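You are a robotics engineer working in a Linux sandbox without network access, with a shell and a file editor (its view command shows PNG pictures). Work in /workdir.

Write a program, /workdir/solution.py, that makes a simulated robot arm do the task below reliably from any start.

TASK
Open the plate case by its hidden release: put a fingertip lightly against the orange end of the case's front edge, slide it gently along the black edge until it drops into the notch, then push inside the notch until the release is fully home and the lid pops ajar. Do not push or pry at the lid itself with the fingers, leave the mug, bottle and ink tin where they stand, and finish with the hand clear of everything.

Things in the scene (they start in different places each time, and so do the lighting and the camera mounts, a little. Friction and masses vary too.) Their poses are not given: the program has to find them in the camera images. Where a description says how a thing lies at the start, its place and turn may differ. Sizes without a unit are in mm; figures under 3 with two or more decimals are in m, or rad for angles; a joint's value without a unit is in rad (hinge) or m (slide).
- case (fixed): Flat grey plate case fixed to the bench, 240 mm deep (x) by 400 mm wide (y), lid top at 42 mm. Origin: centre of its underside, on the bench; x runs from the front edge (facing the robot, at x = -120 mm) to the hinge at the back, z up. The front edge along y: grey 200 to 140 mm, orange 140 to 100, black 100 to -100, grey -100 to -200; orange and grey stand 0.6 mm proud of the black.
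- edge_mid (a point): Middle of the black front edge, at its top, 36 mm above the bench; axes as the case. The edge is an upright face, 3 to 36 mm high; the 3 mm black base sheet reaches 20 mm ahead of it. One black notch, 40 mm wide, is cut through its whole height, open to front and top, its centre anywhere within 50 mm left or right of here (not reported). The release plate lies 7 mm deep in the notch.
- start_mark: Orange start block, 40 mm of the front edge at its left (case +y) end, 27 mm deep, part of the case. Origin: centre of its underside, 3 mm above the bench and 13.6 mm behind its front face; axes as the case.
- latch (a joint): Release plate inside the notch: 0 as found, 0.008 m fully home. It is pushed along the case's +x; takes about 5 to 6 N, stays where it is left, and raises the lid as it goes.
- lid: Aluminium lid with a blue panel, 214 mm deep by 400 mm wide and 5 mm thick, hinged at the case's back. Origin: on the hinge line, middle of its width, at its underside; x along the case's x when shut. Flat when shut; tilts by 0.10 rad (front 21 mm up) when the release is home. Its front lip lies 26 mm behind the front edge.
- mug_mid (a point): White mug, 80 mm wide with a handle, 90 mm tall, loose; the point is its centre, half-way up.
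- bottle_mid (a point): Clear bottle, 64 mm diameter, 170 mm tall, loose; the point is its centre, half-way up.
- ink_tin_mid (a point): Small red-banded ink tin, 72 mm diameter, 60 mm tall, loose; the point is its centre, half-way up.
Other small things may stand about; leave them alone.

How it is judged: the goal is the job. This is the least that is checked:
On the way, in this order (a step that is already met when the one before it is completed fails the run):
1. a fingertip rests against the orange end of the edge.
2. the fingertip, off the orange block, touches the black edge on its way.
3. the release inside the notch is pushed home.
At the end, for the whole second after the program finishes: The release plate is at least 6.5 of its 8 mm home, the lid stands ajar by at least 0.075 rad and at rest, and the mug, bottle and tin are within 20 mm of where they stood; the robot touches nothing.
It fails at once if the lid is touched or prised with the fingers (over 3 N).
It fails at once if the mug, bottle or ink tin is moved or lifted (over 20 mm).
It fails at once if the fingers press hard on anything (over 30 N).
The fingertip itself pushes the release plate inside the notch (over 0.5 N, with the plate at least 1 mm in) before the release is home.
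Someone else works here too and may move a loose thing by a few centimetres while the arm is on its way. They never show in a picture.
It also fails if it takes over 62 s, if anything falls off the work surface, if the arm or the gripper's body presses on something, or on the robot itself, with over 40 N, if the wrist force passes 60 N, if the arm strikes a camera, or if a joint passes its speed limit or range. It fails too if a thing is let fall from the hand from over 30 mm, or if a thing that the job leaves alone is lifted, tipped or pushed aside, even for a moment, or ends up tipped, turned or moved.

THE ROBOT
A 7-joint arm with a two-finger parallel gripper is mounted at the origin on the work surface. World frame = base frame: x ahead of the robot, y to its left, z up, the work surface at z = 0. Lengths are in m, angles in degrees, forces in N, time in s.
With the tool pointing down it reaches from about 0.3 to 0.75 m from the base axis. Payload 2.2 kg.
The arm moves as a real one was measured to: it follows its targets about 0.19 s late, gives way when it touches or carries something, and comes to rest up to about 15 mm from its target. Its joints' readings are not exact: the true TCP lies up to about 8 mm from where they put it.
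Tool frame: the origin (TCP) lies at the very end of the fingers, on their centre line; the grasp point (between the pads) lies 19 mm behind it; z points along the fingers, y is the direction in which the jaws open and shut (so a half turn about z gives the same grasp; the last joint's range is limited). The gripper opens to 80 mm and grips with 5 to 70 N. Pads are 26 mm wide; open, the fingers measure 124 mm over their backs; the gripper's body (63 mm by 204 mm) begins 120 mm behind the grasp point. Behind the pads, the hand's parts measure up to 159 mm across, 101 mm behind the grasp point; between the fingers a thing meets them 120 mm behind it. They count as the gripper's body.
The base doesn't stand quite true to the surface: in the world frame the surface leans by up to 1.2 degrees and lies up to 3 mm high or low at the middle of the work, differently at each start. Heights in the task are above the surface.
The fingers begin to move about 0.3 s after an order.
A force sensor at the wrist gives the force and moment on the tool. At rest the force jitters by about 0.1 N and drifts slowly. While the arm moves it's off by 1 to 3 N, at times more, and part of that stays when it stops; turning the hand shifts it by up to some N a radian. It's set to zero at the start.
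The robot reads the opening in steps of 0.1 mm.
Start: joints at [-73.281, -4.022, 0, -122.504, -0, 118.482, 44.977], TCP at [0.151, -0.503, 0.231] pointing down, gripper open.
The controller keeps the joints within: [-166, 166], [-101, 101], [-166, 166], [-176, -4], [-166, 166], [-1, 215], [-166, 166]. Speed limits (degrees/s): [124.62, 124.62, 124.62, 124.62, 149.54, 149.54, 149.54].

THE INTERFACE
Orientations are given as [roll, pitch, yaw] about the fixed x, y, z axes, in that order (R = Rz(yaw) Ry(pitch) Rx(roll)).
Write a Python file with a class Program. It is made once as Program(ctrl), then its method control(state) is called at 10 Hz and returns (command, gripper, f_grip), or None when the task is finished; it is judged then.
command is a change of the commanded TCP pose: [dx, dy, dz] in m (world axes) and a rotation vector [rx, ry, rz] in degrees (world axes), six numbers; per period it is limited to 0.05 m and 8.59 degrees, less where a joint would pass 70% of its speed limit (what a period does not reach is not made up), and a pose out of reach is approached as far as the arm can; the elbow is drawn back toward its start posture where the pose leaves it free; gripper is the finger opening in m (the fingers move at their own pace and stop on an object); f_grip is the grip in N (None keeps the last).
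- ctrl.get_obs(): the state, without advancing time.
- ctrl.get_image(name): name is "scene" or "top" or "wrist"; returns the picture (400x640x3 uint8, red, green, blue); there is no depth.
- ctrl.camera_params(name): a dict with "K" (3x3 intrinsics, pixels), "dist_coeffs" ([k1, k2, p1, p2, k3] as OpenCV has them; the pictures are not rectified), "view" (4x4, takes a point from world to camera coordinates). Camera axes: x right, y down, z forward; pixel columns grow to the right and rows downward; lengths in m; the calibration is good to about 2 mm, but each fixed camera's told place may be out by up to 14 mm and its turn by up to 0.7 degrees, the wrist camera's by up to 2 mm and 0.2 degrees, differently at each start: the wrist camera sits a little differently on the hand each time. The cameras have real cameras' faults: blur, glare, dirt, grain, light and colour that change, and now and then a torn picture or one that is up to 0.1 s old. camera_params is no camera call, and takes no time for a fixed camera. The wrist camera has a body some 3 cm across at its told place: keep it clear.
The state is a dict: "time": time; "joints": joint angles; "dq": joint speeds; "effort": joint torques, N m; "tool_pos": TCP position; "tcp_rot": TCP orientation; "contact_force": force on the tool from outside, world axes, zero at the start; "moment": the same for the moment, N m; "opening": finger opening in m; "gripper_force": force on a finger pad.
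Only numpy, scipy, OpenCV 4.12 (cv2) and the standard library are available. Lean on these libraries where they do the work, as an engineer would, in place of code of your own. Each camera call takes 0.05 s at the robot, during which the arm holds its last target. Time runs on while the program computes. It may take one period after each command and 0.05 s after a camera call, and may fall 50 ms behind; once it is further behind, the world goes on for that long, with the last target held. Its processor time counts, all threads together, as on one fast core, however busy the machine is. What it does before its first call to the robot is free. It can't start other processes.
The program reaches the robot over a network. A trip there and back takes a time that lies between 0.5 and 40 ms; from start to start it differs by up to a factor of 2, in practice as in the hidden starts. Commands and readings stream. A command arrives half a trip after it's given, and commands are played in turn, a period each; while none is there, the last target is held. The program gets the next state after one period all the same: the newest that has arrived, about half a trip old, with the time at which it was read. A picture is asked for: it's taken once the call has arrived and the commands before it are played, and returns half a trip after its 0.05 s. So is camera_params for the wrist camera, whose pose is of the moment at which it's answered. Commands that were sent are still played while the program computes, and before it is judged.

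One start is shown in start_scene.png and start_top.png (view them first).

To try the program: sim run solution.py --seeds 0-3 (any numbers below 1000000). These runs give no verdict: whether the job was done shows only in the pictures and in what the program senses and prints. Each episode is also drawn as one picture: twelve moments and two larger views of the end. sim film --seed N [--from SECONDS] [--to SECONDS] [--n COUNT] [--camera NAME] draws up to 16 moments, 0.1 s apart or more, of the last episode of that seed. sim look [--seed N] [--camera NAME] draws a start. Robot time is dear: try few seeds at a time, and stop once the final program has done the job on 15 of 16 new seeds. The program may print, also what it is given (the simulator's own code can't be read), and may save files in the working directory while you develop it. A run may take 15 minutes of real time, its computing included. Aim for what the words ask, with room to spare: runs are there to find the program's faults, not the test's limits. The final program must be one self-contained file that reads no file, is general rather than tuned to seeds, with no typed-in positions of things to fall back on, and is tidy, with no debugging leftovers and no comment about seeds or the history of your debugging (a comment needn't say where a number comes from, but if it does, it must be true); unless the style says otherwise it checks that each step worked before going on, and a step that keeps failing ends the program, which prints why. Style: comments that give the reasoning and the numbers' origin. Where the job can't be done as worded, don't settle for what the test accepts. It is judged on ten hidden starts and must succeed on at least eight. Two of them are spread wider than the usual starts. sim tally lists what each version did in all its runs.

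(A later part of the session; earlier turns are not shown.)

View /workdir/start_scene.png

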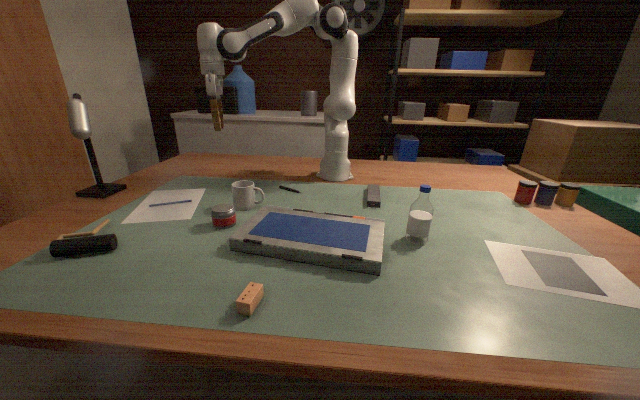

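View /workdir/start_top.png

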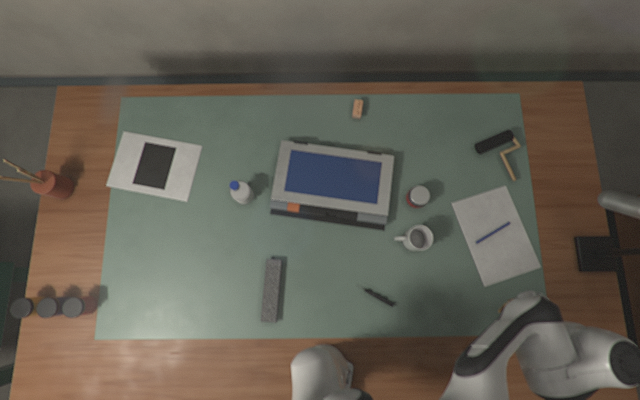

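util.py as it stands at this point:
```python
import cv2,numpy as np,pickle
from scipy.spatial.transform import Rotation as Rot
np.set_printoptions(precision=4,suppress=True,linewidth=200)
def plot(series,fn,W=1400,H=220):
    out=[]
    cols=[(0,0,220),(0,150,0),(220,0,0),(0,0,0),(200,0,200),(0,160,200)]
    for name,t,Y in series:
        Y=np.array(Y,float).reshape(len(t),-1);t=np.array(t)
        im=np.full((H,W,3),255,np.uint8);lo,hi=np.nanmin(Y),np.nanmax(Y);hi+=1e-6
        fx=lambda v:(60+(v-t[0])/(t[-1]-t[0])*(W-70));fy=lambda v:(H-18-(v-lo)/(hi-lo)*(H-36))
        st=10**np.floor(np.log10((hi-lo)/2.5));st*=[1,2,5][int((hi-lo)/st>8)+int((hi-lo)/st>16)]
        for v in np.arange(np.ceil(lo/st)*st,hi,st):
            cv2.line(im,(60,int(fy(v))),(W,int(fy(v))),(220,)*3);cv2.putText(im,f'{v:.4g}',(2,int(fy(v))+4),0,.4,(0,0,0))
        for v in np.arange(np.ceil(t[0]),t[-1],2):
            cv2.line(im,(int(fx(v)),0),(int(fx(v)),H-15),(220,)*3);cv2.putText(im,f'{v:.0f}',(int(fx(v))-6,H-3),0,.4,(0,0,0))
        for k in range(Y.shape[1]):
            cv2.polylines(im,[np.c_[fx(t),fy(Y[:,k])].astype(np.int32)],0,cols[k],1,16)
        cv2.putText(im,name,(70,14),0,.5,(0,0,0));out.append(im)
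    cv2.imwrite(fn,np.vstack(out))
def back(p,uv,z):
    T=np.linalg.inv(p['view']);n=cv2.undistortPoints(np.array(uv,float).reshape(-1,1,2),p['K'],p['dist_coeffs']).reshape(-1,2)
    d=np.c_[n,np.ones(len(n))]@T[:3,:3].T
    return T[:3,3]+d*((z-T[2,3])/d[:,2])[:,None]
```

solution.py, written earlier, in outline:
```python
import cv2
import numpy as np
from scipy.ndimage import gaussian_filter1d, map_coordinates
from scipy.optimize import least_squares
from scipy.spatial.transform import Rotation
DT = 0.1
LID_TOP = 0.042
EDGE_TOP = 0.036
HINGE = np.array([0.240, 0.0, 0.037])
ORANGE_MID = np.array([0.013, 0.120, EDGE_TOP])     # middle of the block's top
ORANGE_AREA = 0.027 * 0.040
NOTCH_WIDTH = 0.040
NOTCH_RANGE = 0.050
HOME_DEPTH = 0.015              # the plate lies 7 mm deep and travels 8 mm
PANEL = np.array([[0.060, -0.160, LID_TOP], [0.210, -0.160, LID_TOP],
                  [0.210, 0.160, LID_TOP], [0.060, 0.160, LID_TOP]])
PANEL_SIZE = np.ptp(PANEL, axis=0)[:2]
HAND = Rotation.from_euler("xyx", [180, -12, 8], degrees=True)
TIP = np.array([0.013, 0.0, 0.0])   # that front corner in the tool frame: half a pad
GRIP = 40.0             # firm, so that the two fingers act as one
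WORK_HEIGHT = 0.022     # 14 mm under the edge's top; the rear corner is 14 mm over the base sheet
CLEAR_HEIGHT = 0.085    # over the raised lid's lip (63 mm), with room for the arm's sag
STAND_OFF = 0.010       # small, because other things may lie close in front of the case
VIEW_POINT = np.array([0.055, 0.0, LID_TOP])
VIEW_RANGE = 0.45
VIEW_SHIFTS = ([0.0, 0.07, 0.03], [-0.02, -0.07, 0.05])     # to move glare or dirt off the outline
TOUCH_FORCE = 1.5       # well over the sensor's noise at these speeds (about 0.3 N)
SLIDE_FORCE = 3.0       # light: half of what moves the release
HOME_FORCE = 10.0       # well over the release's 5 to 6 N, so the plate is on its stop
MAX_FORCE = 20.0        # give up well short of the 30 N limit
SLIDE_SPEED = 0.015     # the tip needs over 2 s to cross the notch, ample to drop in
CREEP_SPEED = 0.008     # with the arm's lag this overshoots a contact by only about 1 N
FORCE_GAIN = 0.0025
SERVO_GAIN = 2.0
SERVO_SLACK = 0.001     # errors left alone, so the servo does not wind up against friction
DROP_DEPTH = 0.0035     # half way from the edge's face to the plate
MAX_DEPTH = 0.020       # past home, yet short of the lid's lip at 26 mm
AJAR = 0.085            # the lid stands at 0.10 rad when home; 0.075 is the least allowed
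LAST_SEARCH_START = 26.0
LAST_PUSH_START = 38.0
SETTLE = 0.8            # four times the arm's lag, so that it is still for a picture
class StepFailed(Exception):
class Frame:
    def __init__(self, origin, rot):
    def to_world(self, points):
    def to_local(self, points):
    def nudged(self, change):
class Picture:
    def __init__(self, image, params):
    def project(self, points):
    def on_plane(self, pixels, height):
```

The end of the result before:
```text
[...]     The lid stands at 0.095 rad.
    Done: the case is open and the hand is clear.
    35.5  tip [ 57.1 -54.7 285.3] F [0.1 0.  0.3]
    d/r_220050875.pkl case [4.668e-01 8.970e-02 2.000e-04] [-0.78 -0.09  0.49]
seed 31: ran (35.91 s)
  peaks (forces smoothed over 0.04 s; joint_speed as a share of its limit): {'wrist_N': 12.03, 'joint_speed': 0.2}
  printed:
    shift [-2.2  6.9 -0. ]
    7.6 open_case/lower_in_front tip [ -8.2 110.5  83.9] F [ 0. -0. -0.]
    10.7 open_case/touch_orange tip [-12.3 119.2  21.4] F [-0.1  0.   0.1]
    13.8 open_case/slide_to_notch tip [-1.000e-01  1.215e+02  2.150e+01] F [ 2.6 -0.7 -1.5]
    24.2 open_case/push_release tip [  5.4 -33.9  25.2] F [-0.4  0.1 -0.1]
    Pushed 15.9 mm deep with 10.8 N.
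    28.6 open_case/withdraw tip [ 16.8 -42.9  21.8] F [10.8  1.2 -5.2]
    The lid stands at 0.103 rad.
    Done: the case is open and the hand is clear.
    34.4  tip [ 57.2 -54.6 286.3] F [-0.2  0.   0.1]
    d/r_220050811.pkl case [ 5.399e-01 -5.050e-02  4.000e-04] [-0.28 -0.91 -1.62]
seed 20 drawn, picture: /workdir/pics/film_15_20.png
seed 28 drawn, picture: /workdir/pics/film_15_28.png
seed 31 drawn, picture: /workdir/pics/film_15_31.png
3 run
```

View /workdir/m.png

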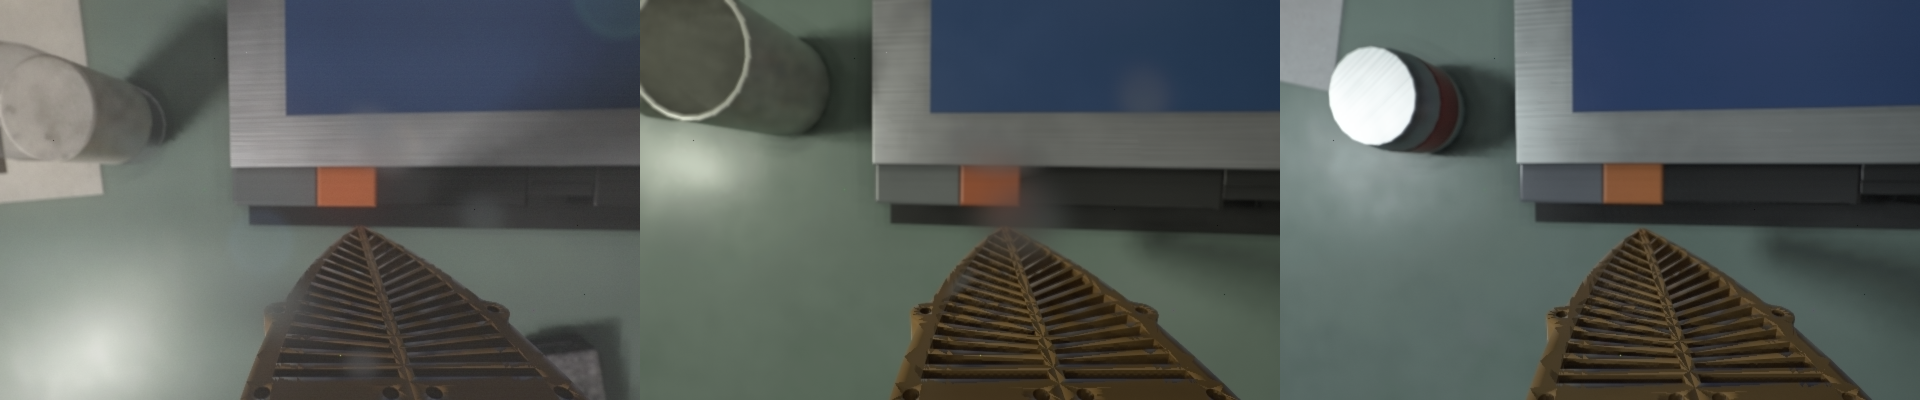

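```bash
cd /workdir; cat > sc.py <<'E'
import solution as S,glob
from util import *
out=[]
for f in sorted(glob.glob('d/r_*')):
  L,sh,o,r=pickle.load(open(f,'rb'))
  im=[np.median(s[1],axis=0).astype('f4') for s in sh];P=[S.Picture(i,s[2]) for i,s in zip(im,sh)]
  far=S.measure_case(P[1]);near=S.centre_on_orange(P[2],far)
  def rect(k,c,z):
    g=np.mgrid[.11:-.01:-.0005,.22:-.09:-.0005];pts=np.c_[g[0].ravel(),g[1].ravel(),np.where(g[0].ravel()>.026,.042,.036)]
    px=P[k].project(c.to_world(pts)).astype('f4').reshape(*g[0].shape,2);return cv2.remap(im[k],px,None,cv2.INTER_CUBIC)[...,::-1]
  a,b=rect(1,far,0),rect(2,near,0)
  out.append(np.vstack([a[60:],b[60:]]))
  print(far.to_local(P[1].camera.origin),near.to_local(P[2].camera.origin),S.centre_on_orange(P[1],far).origin-far.origin)
  print([np.round(l['tip']*1e3,1) for l in L if 6.8<l['t']<7.7][::2])
m=np.hstack(out);m=255*(np.clip(m,0,255)/255)**.6
cv2.imwrite('m.png',cv2.resize(np.vstack(np.hsplit(m,3)),None,fx=1.8,fy=1.2))
E
python3 sc.py
```

View /workdir/m.png

```text
[ 0.0606 -0.0454  0.4781] [0.0206 0.1067 0.2792] [-0.0019  0.0011 -0.    ]
[array([-15.8, 110. ,  86.3]), array([-15. , 112.8,  82.6]), array([-13.8, 113.1,  82.9]), array([-13.7, 113.1,  82.9])]
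[ 0.0965 -0.0483  0.4814] [0.0204 0.1075 0.2803] [-0.0028  0.0004 -0.    ]
[array([-10. , 115.7,  86.6]), array([-10.7, 118.4,  83.9]), array([-10.4, 117.4,  84. ]), array([-10.4, 117.3,  83.9])]
[ 0.0711 -0.0712  0.4826] [0.0194 0.1071 0.2807] [-0.0024 -0.     -0.    ]
[array([-11.3, 116.7,  87.7]), array([-12.4, 119.6,  83.8]), array([-11.9, 118.9,  84. ]), array([-11.8, 118.8,  84.2])]
[ WARN:0@1.208] global loadsave.cpp:1063 imwrite_ Unsupported depth image for selected encoder is fallbacked to CV_8U.
```

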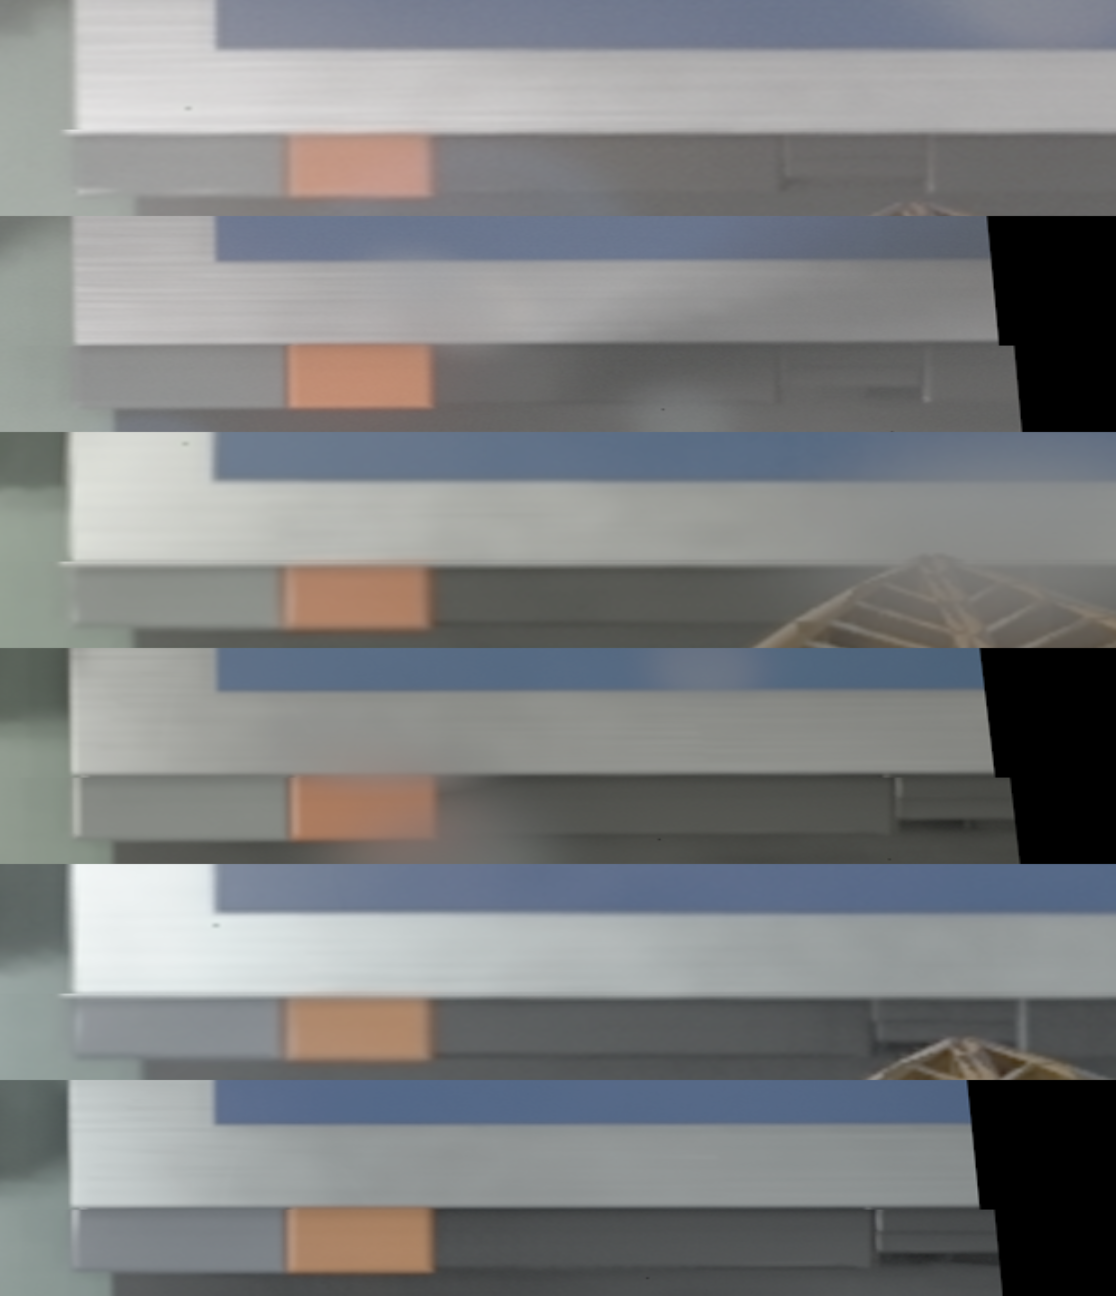

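```bash
cd /workdir; cat solution.py; sim run solution.py --seeds 5001-5008
```

```text
"""Open the plate case by its hidden release.

The cameras find the case; the notch is found by touch.  The shut fingers rest
on the orange block, slide along the black edge with a light force until they
drop into the notch, and push the release home.  A last look confirms the lid.

Positions on the case are in the EDGE FRAME: origin on the bench under the middle
of the black edge, x into the case, y along the edge toward the orange block, z up.
Units are m, N, s and rad.
"""
import cv2
import numpy as np
from scipy.ndimage import gaussian_filter1d, map_coordinates
from scipy.optimize import least_squares
from scipy.spatial.transform import Rotation

DT = 0.1

# ---- The case, from the task's description -----------------------------------
LID_TOP = 0.042
EDGE_TOP = 0.036
HINGE = np.array([0.240, 0.0, 0.037])
ORANGE_MID = np.array([0.013, 0.120, EDGE_TOP])     # middle of the block's top
ORANGE_AREA = 0.027 * 0.040
NOTCH_WIDTH = 0.040
NOTCH_RANGE = 0.050
HOME_DEPTH = 0.015              # the plate lies 7 mm deep and travels 8 mm
# The blue panel is not dimensioned in the task.  Measured in wrist pictures, it
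# is 150 by 320 mm, centred sideways, and begins 60 mm behind the front edge.
PANEL = np.array([[0.060, -0.160, LID_TOP], [0.210, -0.160, LID_TOP],
                  [0.210, 0.160, LID_TOP], [0.060, 0.160, LID_TOP]])
PANEL_SIZE = np.ptp(PANEL, axis=0)[:2]

# ---- How the hand is held ----------------------------------------------------
# Jaws along the edge: shut, the fingers then form a point that enters the notch
# with room on both sides.  Pitched 12 degrees, only their front corner touches
# the edge and their flank leans away from the rising lid.  Leaned 8 degrees away
# from the orange end, the 204 mm body reaches only as far as the case's end, so it
# misses the mug, bottle and tin beside the case even if someone has shifted them.
HAND = Rotation.from_euler("xyx", [180, -12, 8], degrees=True)
TIP = np.array([0.013, 0.0, 0.0])   # that front corner in the tool frame: half a pad
GRIP = 40.0             # firm, so that the two fingers act as one
WORK_HEIGHT = 0.022     # 14 mm under the edge's top; the rear corner is 14 mm over the base sheet
CLEAR_HEIGHT = 0.085    # over the raised lid's lip (63 mm), with room for the arm's sag
STAND_OFF = 0.010       # small, because other things may lie close in front of the case
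# From 0.45 m the wrist camera sees the whole panel beyond the fingertips, even with
# the top camera's 30 mm error, and the fingers pass well over the 170 mm bottle.
VIEW_POINT = np.array([0.055, 0.0, LID_TOP])
VIEW_RANGE = 0.45
VIEW_SHIFTS = ([0.0, 0.07, 0.03], [-0.02, -0.07, 0.05])     # to move glare or dirt off the outline

# ---- Touch -------------------------------------------------------------------
TOUCH_FORCE = 1.5       # well over the sensor's noise at these speeds (about 0.3 N)
SLIDE_FORCE = 3.0       # light: half of what moves the release
HOME_FORCE = 10.0       # well over the release's 5 to 6 N, so the plate is on its stop
MAX_FORCE = 20.0        # give up well short of the 30 N limit
SLIDE_SPEED = 0.015     # the tip needs over 2 s to cross the notch, ample to drop in
CREEP_SPEED = 0.008     # with the arm's lag this overshoots a contact by only about 1 N
# In contact the arm was measured to give 2 to 3 mm per N.  Both gains (m/s per N,
# and 1/s) make loops of 1 to 2 rad/s, safely slow for its 0.19 s lag.
FORCE_GAIN = 0.0025
SERVO_GAIN = 2.0
SERVO_SLACK = 0.001     # errors left alone, so the servo does not wind up against friction
DROP_DEPTH = 0.0035     # half way from the edge's face to the plate
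MAX_DEPTH = 0.020       # past home, yet short of the lid's lip at 26 mm
AJAR = 0.085            # the lid stands at 0.10 rad when home; 0.075 is the least allowed

# ---- Time --------------------------------------------------------------------
# A new try starts only if it can end, retreat included, within the 62 s allowed.
LAST_SEARCH_START = 26.0
LAST_PUSH_START = 38.0
SETTLE = 0.8            # four times the arm's lag, so that it is still for a picture


class StepFailed(Exception):
    """A step did not work; the message says why."""


class Frame:
    """A rigid frame, given by its origin and rotation in the world."""

    def __init__(self, origin, rot):
        self.origin, self.rot = np.asarray(origin, float), rot

    def to_world(self, points):
        return self.origin + self.rot.apply(points)

    def to_local(self, points):
        return self.rot.inv().apply(points - self.origin)

    def nudged(self, change):
        """This frame shifted by change[:3] and turned by change[3:], in its own axes."""
        return Frame(self.to_world(change[:3]), self.rot * Rotation.from_rotvec(change[3:]))


class Picture:
    """A picture from a camera at rest, with its calibration."""

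    def __init__(self, image, params):
        self.K, self.dist = np.array(params["K"]), np.array(params["dist_coeffs"])
        pose = np.linalg.inv(params["view"])
        self.camera = Frame(pose[:3, 3], Rotation.from_matrix(pose[:3, :3]))
        # Colour ratios do not change with brightness; the offset calms dark grain.
        smooth = cv2.GaussianBlur(image.astype(np.float32), (0, 0), 1.0)
        red, green, blue = cv2.split(np.log(smooth + 10))
        self.blueness = blue - (red + green) / 2
        self.redness = red - blue

    def project(self, points):
        zero = np.zeros(3)
        return cv2.projectPoints(self.camera.to_local(points), zero, zero, self.K, self.dist)[0][:, 0]

    def on_plane(self, pixels, height):
        flat = cv2.undistortPoints(pixels.astype(float).reshape(-1, 1, 2), self.K, self.dist)[:, 0]
        rays = self.camera.rot.apply(np.c_[flat, np.ones(len(flat))])
        return self.camera.origin + rays * (height - self.camera.origin[2]) / rays[:, 2:]


def sample(channel, pixels):
    return map_coordinates(channel, [pixels[..., 1], pixels[..., 0]], order=1, mode="nearest")


def find_case(picture):
    """Rough edge frame, from the blue patch that has the panel's shape and size.

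    The light's colour varies, so a range of thresholds is tried.
    """
    best_misfit, best = 0.35, None
    for level in np.arange(0.05, 0.85, 0.05):
        mask = cv2.morphologyEx(np.uint8(picture.blueness > level), cv2.MORPH_OPEN, np.ones((5, 5)))
        for contour in cv2.findContours(mask, cv2.RETR_LIST, cv2.CHAIN_APPROX_SIMPLE)[0]:
            if cv2.contourArea(contour) < 1500:     # the panel covers about 4000 px from the top
                continue
            outline = picture.on_plane(contour, LID_TOP)[:, :2].astype(np.float32)
            centre, size, angle = cv2.minAreaRect(outline)
            fill = cv2.contourArea(outline) / np.prod(size)
            misfit = np.abs(np.sort(size) / PANEL_SIZE - 1).sum() + 1 - fill
            if misfit < best_misfit:
                best_misfit, best = misfit, (centre, angle + 90 * (size[0] > size[1]))
    if best is None:
        raise StepFailed("no blue panel in the picture")
    centre, angle = best
    # The panel is symmetric; the front edge is the side that faces the robot.
    rot = Rotation.from_euler("z", (angle + 90) % 180 - 90, degrees=True)
    return Frame(np.r_[centre, LID_TOP] - rot.apply(PANEL.mean(axis=0)), rot)


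def fit_panel(picture, place, prior):
    """Fit a model to the panel's outline and return its parameters.

    place(parameters, points) takes points of the shut lid to the world, and
    prior weights each parameter's pull toward zero, in pixels per unit.
    """
    share = np.linspace(0.06, 0.94, 24)[:, None, None]
    sides = np.roll(PANEL, -1, axis=0) - PANEL
    points = (PANEL + share * sides).reshape(-1, 3)
    outward = np.tile(np.cross(sides, [0, 0, 1]), (len(share), 1))
    parameters = np.zeros(len(prior))
    for reach in (16, 5):       # pixels searched to either side: coarse, then fine
        pixels = picture.project(place(parameters, points))
        normals = picture.project(place(parameters, points + 0.01 * outward)) - pixels
        normals /= np.linalg.norm(normals, axis=1, keepdims=True)
        steps = np.arange(-reach, reach + 0.1, 0.25)
        profiles = sample(picture.blueness, pixels[:, None] + steps[:, None] * normals[:, None])
        slopes = gaussian_filter1d(profiles, 4, axis=1, order=1, mode="nearest")
        found = pixels + steps[slopes.argmin(axis=1), None] * normals

        def residuals(trial):
            gaps = ((picture.project(place(trial, points)) - found) * normals).sum(axis=1)
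            return np.r_[gaps, prior * trial]

        fit = least_squares(residuals, parameters, loss="soft_l1", f_scale=0.5, x_scale=0.01)
        parameters = fit.x
    # Glare or dirt may spoil part of the outline, but every side must be seen.
    agree = np.abs(fit.fun[:len(points)]).reshape(-1, 4) < 1.0
    if agree.mean() < 0.7 or agree.mean(axis=0).min() < 0.3:
        raise StepFailed("the panel's outline does not fit the picture")
    return parameters


def measure_case(picture):
    """Edge frame from a wrist picture; the panel's apparent size gives its height."""
    rough = find_case(picture)
    lean_prior = np.array([0, 0, 0, 60, 60, 0])     # a degree of lean counts as a pixel
    case = rough.nudged(fit_panel(picture, lambda p, points: rough.nudged(p).to_world(points), lean_prior))
    # The bench leans by up to 1.2 degrees and the arm's readings add a little.
    if case.rot.apply([0, 0, 1])[2] < np.cos(np.radians(3)):
        raise StepFailed("the fitted case leans more than the bench can")
    spots = np.array([ORANGE_MID, ORANGE_MID + [0, 0.045, 0]])
    orange, grey = sample(picture.redness, picture.project(case.to_world(spots)))
    if orange - grey < 0.15:
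        raise StepFailed("the orange block is not where the panel puts it")
    return case


def centre_on_orange(picture, case):
    """The edge frame shifted onto the orange block as seen from close above."""
    cell, half = 0.001, 35
    offsets = cell * np.mgrid[-half:half + 1, -half:half + 1, 0:1].reshape(3, -1).T
    patch = sample(picture.redness, picture.project(case.to_world(ORANGE_MID + offsets)))
    patch = patch.reshape(2 * half + 1, -1)
    # Only the patch under the expected centre counts: the fingers are orange too.
    level = (patch[half, half] + np.median(patch)) / 2
    labels = cv2.connectedComponents(np.uint8(patch > level))[1]
    block = offsets[(labels == labels[half, half]).ravel()]
    if abs(len(block) * cell ** 2 / ORANGE_AREA - 1) > 0.25:
        raise StepFailed("the orange block is not clearly seen")
    return Frame(case.to_world(block.mean(axis=0)), case.rot)


def measure_lid(picture, case):
    """The lid's angle about its hinge."""
    def place(p, points):
        raised = HINGE + Rotation.from_rotvec([0, p[0], 0]).apply(points - HINGE)
        return case.to_world(raised + p[1:])

    # The small shift allows for the arm not returning to exactly the same pose.
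    return fit_panel(picture, place, np.array([0, 300, 300, 300]))[0]


class Program:
    """Each step is a generator that yields one command per control period."""

    def __init__(self, ctrl):
        self.ctrl = ctrl
        self.state = ctrl.get_obs()
        # The commanded pose, kept as the fingertip's position and the hand's rotation.
        self.target, self.target_rot = self.tip_in_world(), self.tool_rot()
        self.case = None        # the edge frame
        self.view = None        # where the fingertip stands for wrist pictures
        self.force_zero = np.zeros(3)
        self.script = self.run()

    def control(self, state):
        self.state = state
        command = next(self.script, None)
        return None if command is None else (command, 0.0, GRIP)

    # ---- Sensing -------------------------------------------------------------
    def tool_rot(self):
        return Rotation.from_euler("xyz", self.state["tcp_rot"], degrees=True)

    def tip_in_world(self):
        return self.state["tool_pos"] + self.tool_rot().apply(TIP)

    def tip(self):
        return self.case.to_local(self.tip_in_world())

    def force(self):
        """Force that the finger exerts, in the edge frame's axes."""
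        return self.case.rot.inv().apply(self.force_zero - self.state["contact_force"])

    def picture(self, camera):
        # The median of three frames removes a torn one and some of the grain.
        image = np.median([self.ctrl.get_image(camera) for _ in range(3)], axis=0)
        return Picture(image, self.ctrl.camera_params(camera))

    def survey(self):
        """Rough edge frame from a fixed camera; the oblique one is the last resort."""
        for camera in ("top", "top", "scene"):
            try:
                return find_case(self.picture(camera))
            except StepFailed as failure:
                print(f"The {camera} camera: {failure}.")
        raise StepFailed("the case was not found")

    def look(self, interpret):
        """Interpret a wrist picture, from other viewpoints if need be."""
        for shift in (None, *VIEW_SHIFTS):
            if shift is not None:
                yield from self.travel(self.view + shift, 1.0)
                yield from self.hold(SETTLE)
            try:
                return interpret(self.picture("wrist"))
            except StepFailed as failure:
                print(f"The wrist camera: {failure}.")
        raise StepFailed("the wrist camera gave no usable picture")

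    # ---- Moving --------------------------------------------------------------
    def command(self, target, rot):
        """The change of TCP pose that takes the commanded fingertip to target."""
        shift = target - rot.apply(TIP) - (self.target - self.target_rot.apply(TIP))
        turn = (rot * self.target_rot.inv()).as_rotvec(degrees=True)
        self.target, self.target_rot = target, rot
        return np.r_[shift, turn]

    def hold(self, seconds):
        for _ in range(round(seconds / DT)):
            yield np.zeros(6)

    def travel(self, goal, seconds):
        """A smooth straight move through free space, to a point in the edge frame."""
        start, start_rot = self.target, self.target_rot
        way = self.case.to_world(goal) - start
        turn = (self.case.rot * HAND * start_rot.inv()).as_rotvec()
        for u in np.linspace(0, 1, round(seconds / DT) + 1)[1:]:
            s = u * u * (3 - 2 * u)
            yield self.command(start + s * way, Rotation.from_rotvec(s * turn) * start_rot)

    def drive(self, velocity):
        """One period at a velocity in the edge frame."""
        return self.command(self.target + self.case.rot.apply(velocity) * DT, self.target_rot)

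    def toward(self, goal, speed=0.02):
        """Velocity that brings the measured tip to goal.

        Joint friction alone leaves the tip as much as 10 mm off its command.
        """
        error = np.asarray(goal) - self.tip()
        return np.clip(SERVO_GAIN * (error - np.clip(error, -SERVO_SLACK, SERVO_SLACK)), -speed, speed)

    def pressing(self, force):
        """Velocity into the case that brings the contact to the given force."""
        return np.clip(FORCE_GAIN * (force - self.force()[0]), -2 * CREEP_SPEED, CREEP_SPEED)

    def within(self, seconds, complaint):
        """Count off a step's control periods, guarding its time and the force."""
        for period in range(round(seconds / DT)):
            if np.linalg.norm(self.force()) > MAX_FORCE:
                raise StepFailed(f"the finger met over {MAX_FORCE:.0f} N")
            yield period
        raise StepFailed(complaint)

    def zero_force(self):
        """Tare the sensor at rest: moving and turning the hand shift its zero."""
        readings = []
        for command in self.hold(0.5):
            yield command
            readings.append(self.state["contact_force"])
        self.force_zero = np.mean(readings[1:], axis=0)

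    # ---- The steps of the job ------------------------------------------------
    def go_to_view(self):
        """Shut the fingers, aim the wrist camera at the panel and come to rest."""
        pose = np.linalg.inv(self.ctrl.camera_params("wrist")["view"])
        to_case = HAND * self.tool_rot().inv()
        axis, offset = to_case.apply([pose[:3, 2], pose[:3, 3] - self.tip_in_world()])
        self.view = VIEW_POINT - VIEW_RANGE * axis - offset
        yield from self.travel(self.view, 3.5)
        yield from self.hold(SETTLE)
        if self.state["opening"] > 0.003:
            raise StepFailed("the fingers did not shut")

    def hover(self, y):
        yield from self.travel([-STAND_OFF, y, CLEAR_HEIGHT], 2.0)
        yield from self.hold(0.3)
        yield from self.zero_force()

    def take_close_look(self):
        """From afar, errors in the joints' readings misplace the edge by up to 8 mm."""
        try:
            self.case = centre_on_orange(self.picture("wrist"), self.case)
        except StepFailed as failure:
            # The far view is still within the stand-off, and the descent is guarded.
            print(f"Going by the far view: {failure}.")

    def lower_in_front(self, y):
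        """Bring the fingertip down from its hover to just in front of the edge."""
        goal = np.array([-STAND_OFF, y, WORK_HEIGHT])
        for _ in self.within(6, "the fingertip did not get down in front of the edge"):
            if np.abs(goal - self.tip()).max() < 0.003:
                break
            if self.force()[2] < -4:
                raise StepFailed("the fingertip landed on something")
            yield self.drive(self.toward(goal, 0.03))
        yield from self.zero_force()

    def touch_orange(self):
        """Creep up to the orange block and rest on it for a second; return its face's x."""
        goal = [0, ORANGE_MID[1], WORK_HEIGHT]
        resting = 0
        for _ in self.within(8, "the fingertip did not come to rest on the orange block"):
            if self.tip()[0] > STAND_OFF:
                raise StepFailed("no edge where the camera saw it")
            resting = resting + 1 if self.force()[0] > TOUCH_FORCE else 0
            if resting * DT >= 1.0:
                return self.tip()[0]
            yield self.drive([self.pressing(SLIDE_FORCE), *self.toward(goal)[1:]])

    def slide_to_notch(self, face):
        """Follow the edge until the tip drops in; return the face's x and the notch's y."""
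        notch_zone = NOTCH_RANGE + NOTCH_WIDTH / 2
        contacts = []
        for _ in self.within(20, "the fingertip stuck on its way along the edge"):
            x, y, _ = self.tip()
            force = self.force()[0]
            # Depth counts from where the face was felt a little way back, so neither
            # an error in the case's turn nor the drop itself shifts the reference.
            behind = [cx for cx, cy in contacts if cy > y + 0.008]
            if behind:
                face = np.median(behind[-10:])
            if x - face > DROP_DEPTH and y < notch_zone + 0.005:
                # The tip has run about 10 mm past the near wall by now.
                return face, y + 0.010 - NOTCH_WIDTH / 2
            if y < -notch_zone:
                raise StepFailed("no notch along the black edge")
            if force > TOUCH_FORCE:
                contacts.append((x, y))
            # Slow down when the touch fades, so the tip cannot skip across the notch.
            pace = np.clip(force / (TOUCH_FORCE + 0.5), 0.25, 1)
            lift = self.toward([x, y, WORK_HEIGHT])[2]
            yield self.drive([self.pressing(SLIDE_FORCE), -pace * SLIDE_SPEED, lift])

    def push_release(self, face, y, force):
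        """Centre the tip in the notch and push until the plate stands on its stop.

        The height is restored first too: the tip bobs up as it drops in, and
        pushing from there could carry it over the plate and into the lid.
        """
        goal = [0, y, WORK_HEIGHT]
        for _ in self.within(4, "the fingertip did not reach the middle of the notch"):
            if np.abs(goal - self.tip())[1:].max() < 0.004:
                break
            yield self.drive([self.pressing(TOUCH_FORCE), *self.toward(goal)[1:]])
        firm = 0
        for _ in self.within(12, "the release did not reach its stop"):
            depth = self.tip()[0] - face
            if depth > MAX_DEPTH:
                raise StepFailed("the fingertip missed the release plate")
            firm = firm + 1 if self.force()[0] > force else 0
            if firm * DT >= 0.5:
                break
            # The loop only nears its set force, so that is set a little higher.
            yield self.drive([self.pressing(force + 2), *self.toward(goal)[1:]])
        print(f"Pushed {1e3 * depth:.1f} mm deep with {self.force()[0]:.1f} N.")
        if depth < HOME_DEPTH - 0.0015:
            raise StepFailed("the release stopped short of home")

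    def withdraw(self):
        """Back off level, so as not to rise into the lid, then go up to the viewing pose."""
        _, y, z = self.tip()
        for _ in range(round(3 / DT)):
            if self.tip()[0] < 0.002 and self.force()[0] < TOUCH_FORCE:
                break
            yield self.drive([-0.025, *self.toward([0, y, z])[1:]])
        yield from self.travel([-STAND_OFF, y, CLEAR_HEIGHT], 1.0)
        yield from self.travel(self.view, 1.8)
        yield from self.hold(SETTLE)

    def open_case(self):
        """Up to three tries; once the notch is known, only the push is repeated, harder."""
        notch = None
        for attempt in range(3):
            if self.state["time"] > (LAST_SEARCH_START if notch is None else LAST_PUSH_START):
                break
            if notch is None:
                self.case = far_view = yield from self.look(measure_case)
            try:
                if notch is None:
                    yield from self.hover(ORANGE_MID[1])
                    self.take_close_look()
                    yield from self.lower_in_front(ORANGE_MID[1])
                    face = yield from self.touch_orange()
                    face, notch = yield from self.slide_to_notch(face)
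                    yield from self.push_release(face, notch, HOME_FORCE)
                else:
                    yield from self.hover(notch)
                    yield from self.lower_in_front(notch)
                    yield from self.push_release(face, notch, 1.4 * HOME_FORCE)
            except StepFailed as failure:
                print(f"Try {attempt + 1}: {failure}.")
            yield from self.withdraw()
            # Seen from the same place, the far view's errors cancel out of the angle.
            angle = yield from self.look(lambda picture: measure_lid(picture, far_view))
            print(f"The lid stands at {angle:.3f} rad.")
            if angle > AJAR:
                return
        raise StepFailed("the lid is not ajar and there is no try or time left")

    def run(self):
        try:
            self.case = self.survey()
            yield from self.go_to_view()
            yield from self.open_case()
            print("Done: the case is open and the hand is clear.")
        except StepFailed as failure:
            print(f"Stopped: {failure}.")
seed 5001: ran (33.65 s)
  peaks (forces smoothed over 0.04 s; joint_speed as a share of its limit): {'wrist_N': 11.95, 'joint_speed': 0.2}
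  printed:
    Pushed 15.8 mm deep with 10.8 N.
    The lid stands at 0.097 rad.
    Done: the case is open and the hand is clear.
seed 5002: ran (35.11 s)
  peaks (forces smoothed over 0.04 s; joint_speed as a share of its limit): {'wrist_N': 12.22, 'joint_speed': 0.21}
  printed:
    Pushed 16.1 mm deep with 10.6 N.
    The lid stands at 0.102 rad.
    Done: the case is open and the hand is clear.
seed 5003: ran (34.42 s)
  peaks (forces smoothed over 0.04 s; joint_speed as a share of its limit): {'wrist_N': 11.61, 'joint_speed': 0.2}
  printed:
    Pushed 16.0 mm deep with 10.6 N.
    The lid stands at 0.105 rad.
    Done: the case is open and the hand is clear.
seed 5004: ran (33.83 s)
  peaks (forces smoothed over 0.04 s; joint_speed as a share of its limit): {'wrist_N': 12.62, 'joint_speed': 0.2}
  printed:
    Pushed 15.7 mm deep with 10.9 N.
    The lid stands at 0.100 rad.
    Done: the case is open and the hand is clear.
seed 5005: ran (32.95 s)
  peaks (forces smoothed over 0.04 s; joint_speed as a share of its limit): {'wrist_N': 12.29, 'joint_speed': 0.19}
  printed:
    Pushed 15.7 mm deep with 10.9 N.
    The lid stands at 0.105 rad.
    Done: the case is open and the hand is clear.
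seed 5006: ran (33.59 s)
  peaks (forces smoothed over 0.04 s; joint_speed as a share of its limit): {'wrist_N': 12.01, 'joint_speed': 0.19}
  printed:
    Pushed 15.8 mm deep with 11.2 N.
    The lid stands at 0.096 rad.
    Done: the case is open and the hand is clear.
seed 5007: ran (36.78 s)
  peaks (forces smoothed over 0.04 s; joint_speed as a share of its limit): {'wrist_N': 11.72, 'joint_speed': 0.23}
  printed:
    Pushed 15.7 mm deep with 10.4 N.
    The lid stands at 0.109 rad.
    Done: the case is open and the hand is clear.
seed 5008: ran (34.86 s)
  peaks (forces smoothed over 0.04 s; joint_speed as a share of its limit): {'wrist_N': 12.23, 'joint_speed': 0.2}
  printed:
    Pushed 16.0 mm deep with 10.9 N.
    The lid stands at 0.101 rad.
    Done: the case is open and the hand is clear.
seed 5001 drawn, picture: /workdir/pics/film_23_5001.png
seed 5002 drawn, picture: /workdir/pics/film_23_5002.png
seed 5003 drawn, picture: /workdir/pics/film_23_5003.png
seed 5004 drawn, picture: /workdir/pics/film_23_5004.png
seed 5005 drawn, picture: /workdir/pics/film_23_5005.png
seed 5006 drawn, picture: /workdir/pics/film_23_5006.png
seed 5007 drawn, picture: /workdir/pics/film_23_5007.png
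seed 5008 drawn, picture: /workdir/pics/film_23_5008.png
8 run
```

```bash
cd /workdir; sim run solution.py --seeds 5009-5016 | grep -v drawn; sim tally; python3 -c "
from util import *
import glob
T=[]
for s in range(5001,5017):
  im=cv2.imread(glob.glob(f'pics/film_*_{s}.png')[0])
  T.append(cv2.resize(np.hstack([im[70:170,40:260],im[520:620,940:1160]]),None,fx=2,fy=2,interpolation=cv2.INTER_CUBIC))
cv2.imwrite('m.png',np.vstack([np.hstack(T[2*k:2*k+2]) for k in range(8)]))"
```

View /workdir/m.png

```text
seed 5009: ran (36.8 s)
  peaks (forces smoothed over 0.04 s; joint_speed as a share of its limit): {'wrist_N': 12.14, 'joint_speed': 0.24}
  printed:
    Pushed 16.3 mm deep with 11.1 N.
    The lid stands at 0.096 rad.
    Done: the case is open and the hand is clear.
seed 5010: ran (34.88 s)
  peaks (forces smoothed over 0.04 s; joint_speed as a share of its limit): {'wrist_N': 12.35, 'joint_speed': 0.19}
  printed:
    Pushed 15.9 mm deep with 10.8 N.
    The lid stands at 0.103 rad.
    Done: the case is open and the hand is clear.
seed 5011: ran (34.77 s)
  peaks (forces smoothed over 0.04 s; joint_speed as a share of its limit): {'wrist_N': 12.29, 'joint_speed': 0.2}
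  printed:
    Pushed 15.8 mm deep with 10.8 N.
    The lid stands at 0.105 rad.
    Done: the case is open and the hand is clear.
seed 5012: ran (34.63 s)
  peaks (forces smoothed over 0.04 s; joint_speed as a share of its limit): {'wrist_N': 12.07, 'joint_speed': 0.22}
  printed:
    Pushed 15.8 mm deep with 10.7 N.
    The lid stands at 0.097 rad.
    Done: the case is open and the hand is clear.
seed 5013: ran (36.85 s)
  peaks (forces smoothed over 0.04 s; joint_speed as a share of its limit): {'wrist_N': 12.33, 'joint_speed': 0.24}
  printed:
    Pushed 16.4 mm deep with 11.0 N.
    The lid stands at 0.102 rad.
    Done: the case is open and the hand is clear.
seed 5014: ran (31.28 s)
  peaks (forces smoothed over 0.04 s; joint_speed as a share of its limit): {'wrist_N': 12.25, 'joint_speed': 0.2}
  printed:
    Pushed 15.7 mm deep with 10.9 N.
    The lid stands at 0.097 rad.
    Done: the case is open and the hand is clear.
seed 5015: ran (30.54 s)
  peaks (forces smoothed over 0.04 s; joint_speed as a share of its limit): {'wrist_N': 12.37, 'joint_speed': 0.24}
  printed:
    Pushed 15.8 mm deep with 10.9 N.
    The lid stands at 0.103 rad.
    Done: the case is open and the hand is clear.
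seed 5016: ran (32.12 s)
  peaks (forces smoothed over 0.04 s; joint_speed as a share of its limit): {'wrist_N': 12.71, 'joint_speed': 0.23}
  printed:
    Pushed 15.9 mm deep with 10.8 N.
    The lid stands at 0.102 rad.
    Done: the case is open and the hand is clear.
8 run
version 1, ex1.py: 1 runs, on seeds 3; peak wrist force 1 N, highest fall 0 mm, largest shift of a thing to be left alone 0 mm
version 2, dev.py: 2 runs, on seeds 11-12; peak wrist force 16 N, highest fall 0 mm, largest shift of a thing to be left alone 0 mm
version 3, dev.py: 4 runs, on seeds 11-14; peak wrist force 12 N, highest fall 0 mm, largest shift of a thing to be left alone 0 mm
version 4, dev.py: 4 runs, on seeds 1,18,22,26; peak wrist force 13 N, highest fall 0 mm, largest shift of a thing to be left alone 0 mm
version 5, dev.py: 1 runs, on seeds 28; peak wrist force 16 N, highest fall 0 mm, largest shift of a thing to be left alone 0 mm
version 6, dev.py: 3 runs, on seeds 20,28,31; peak wrist force 12 N, highest fall 0 mm, largest shift of a thing to be left alone 0 mm
version 7, solution.py as it stands: 16 runs, on seeds 5001-5016; peak wrist force 13 N, highest fall 0 mm, largest shift of a thing to be left alone 0 mm
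```

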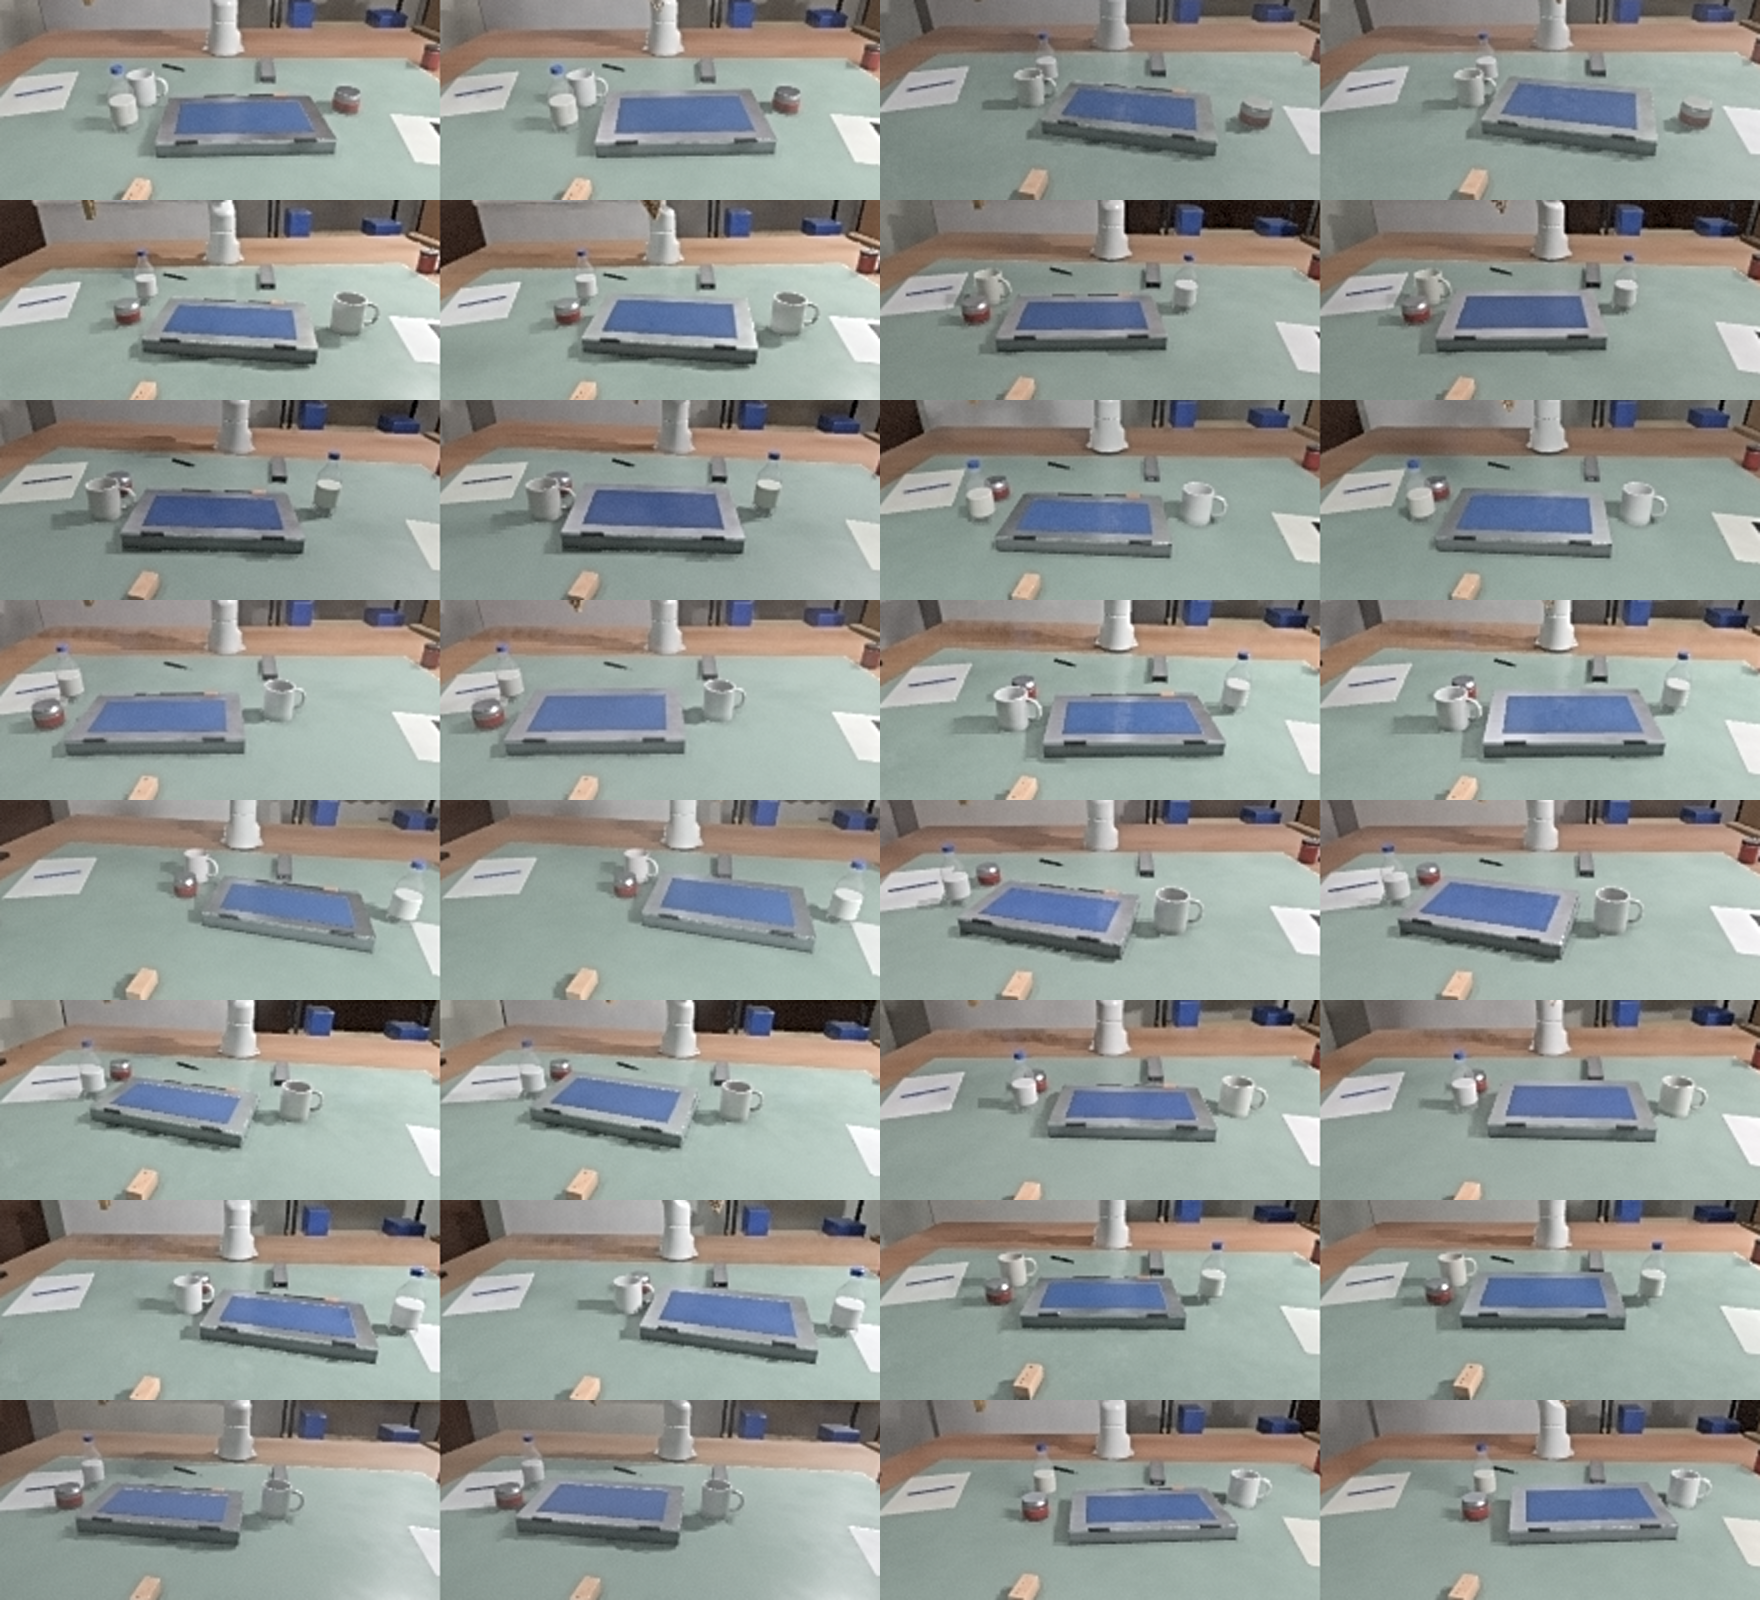

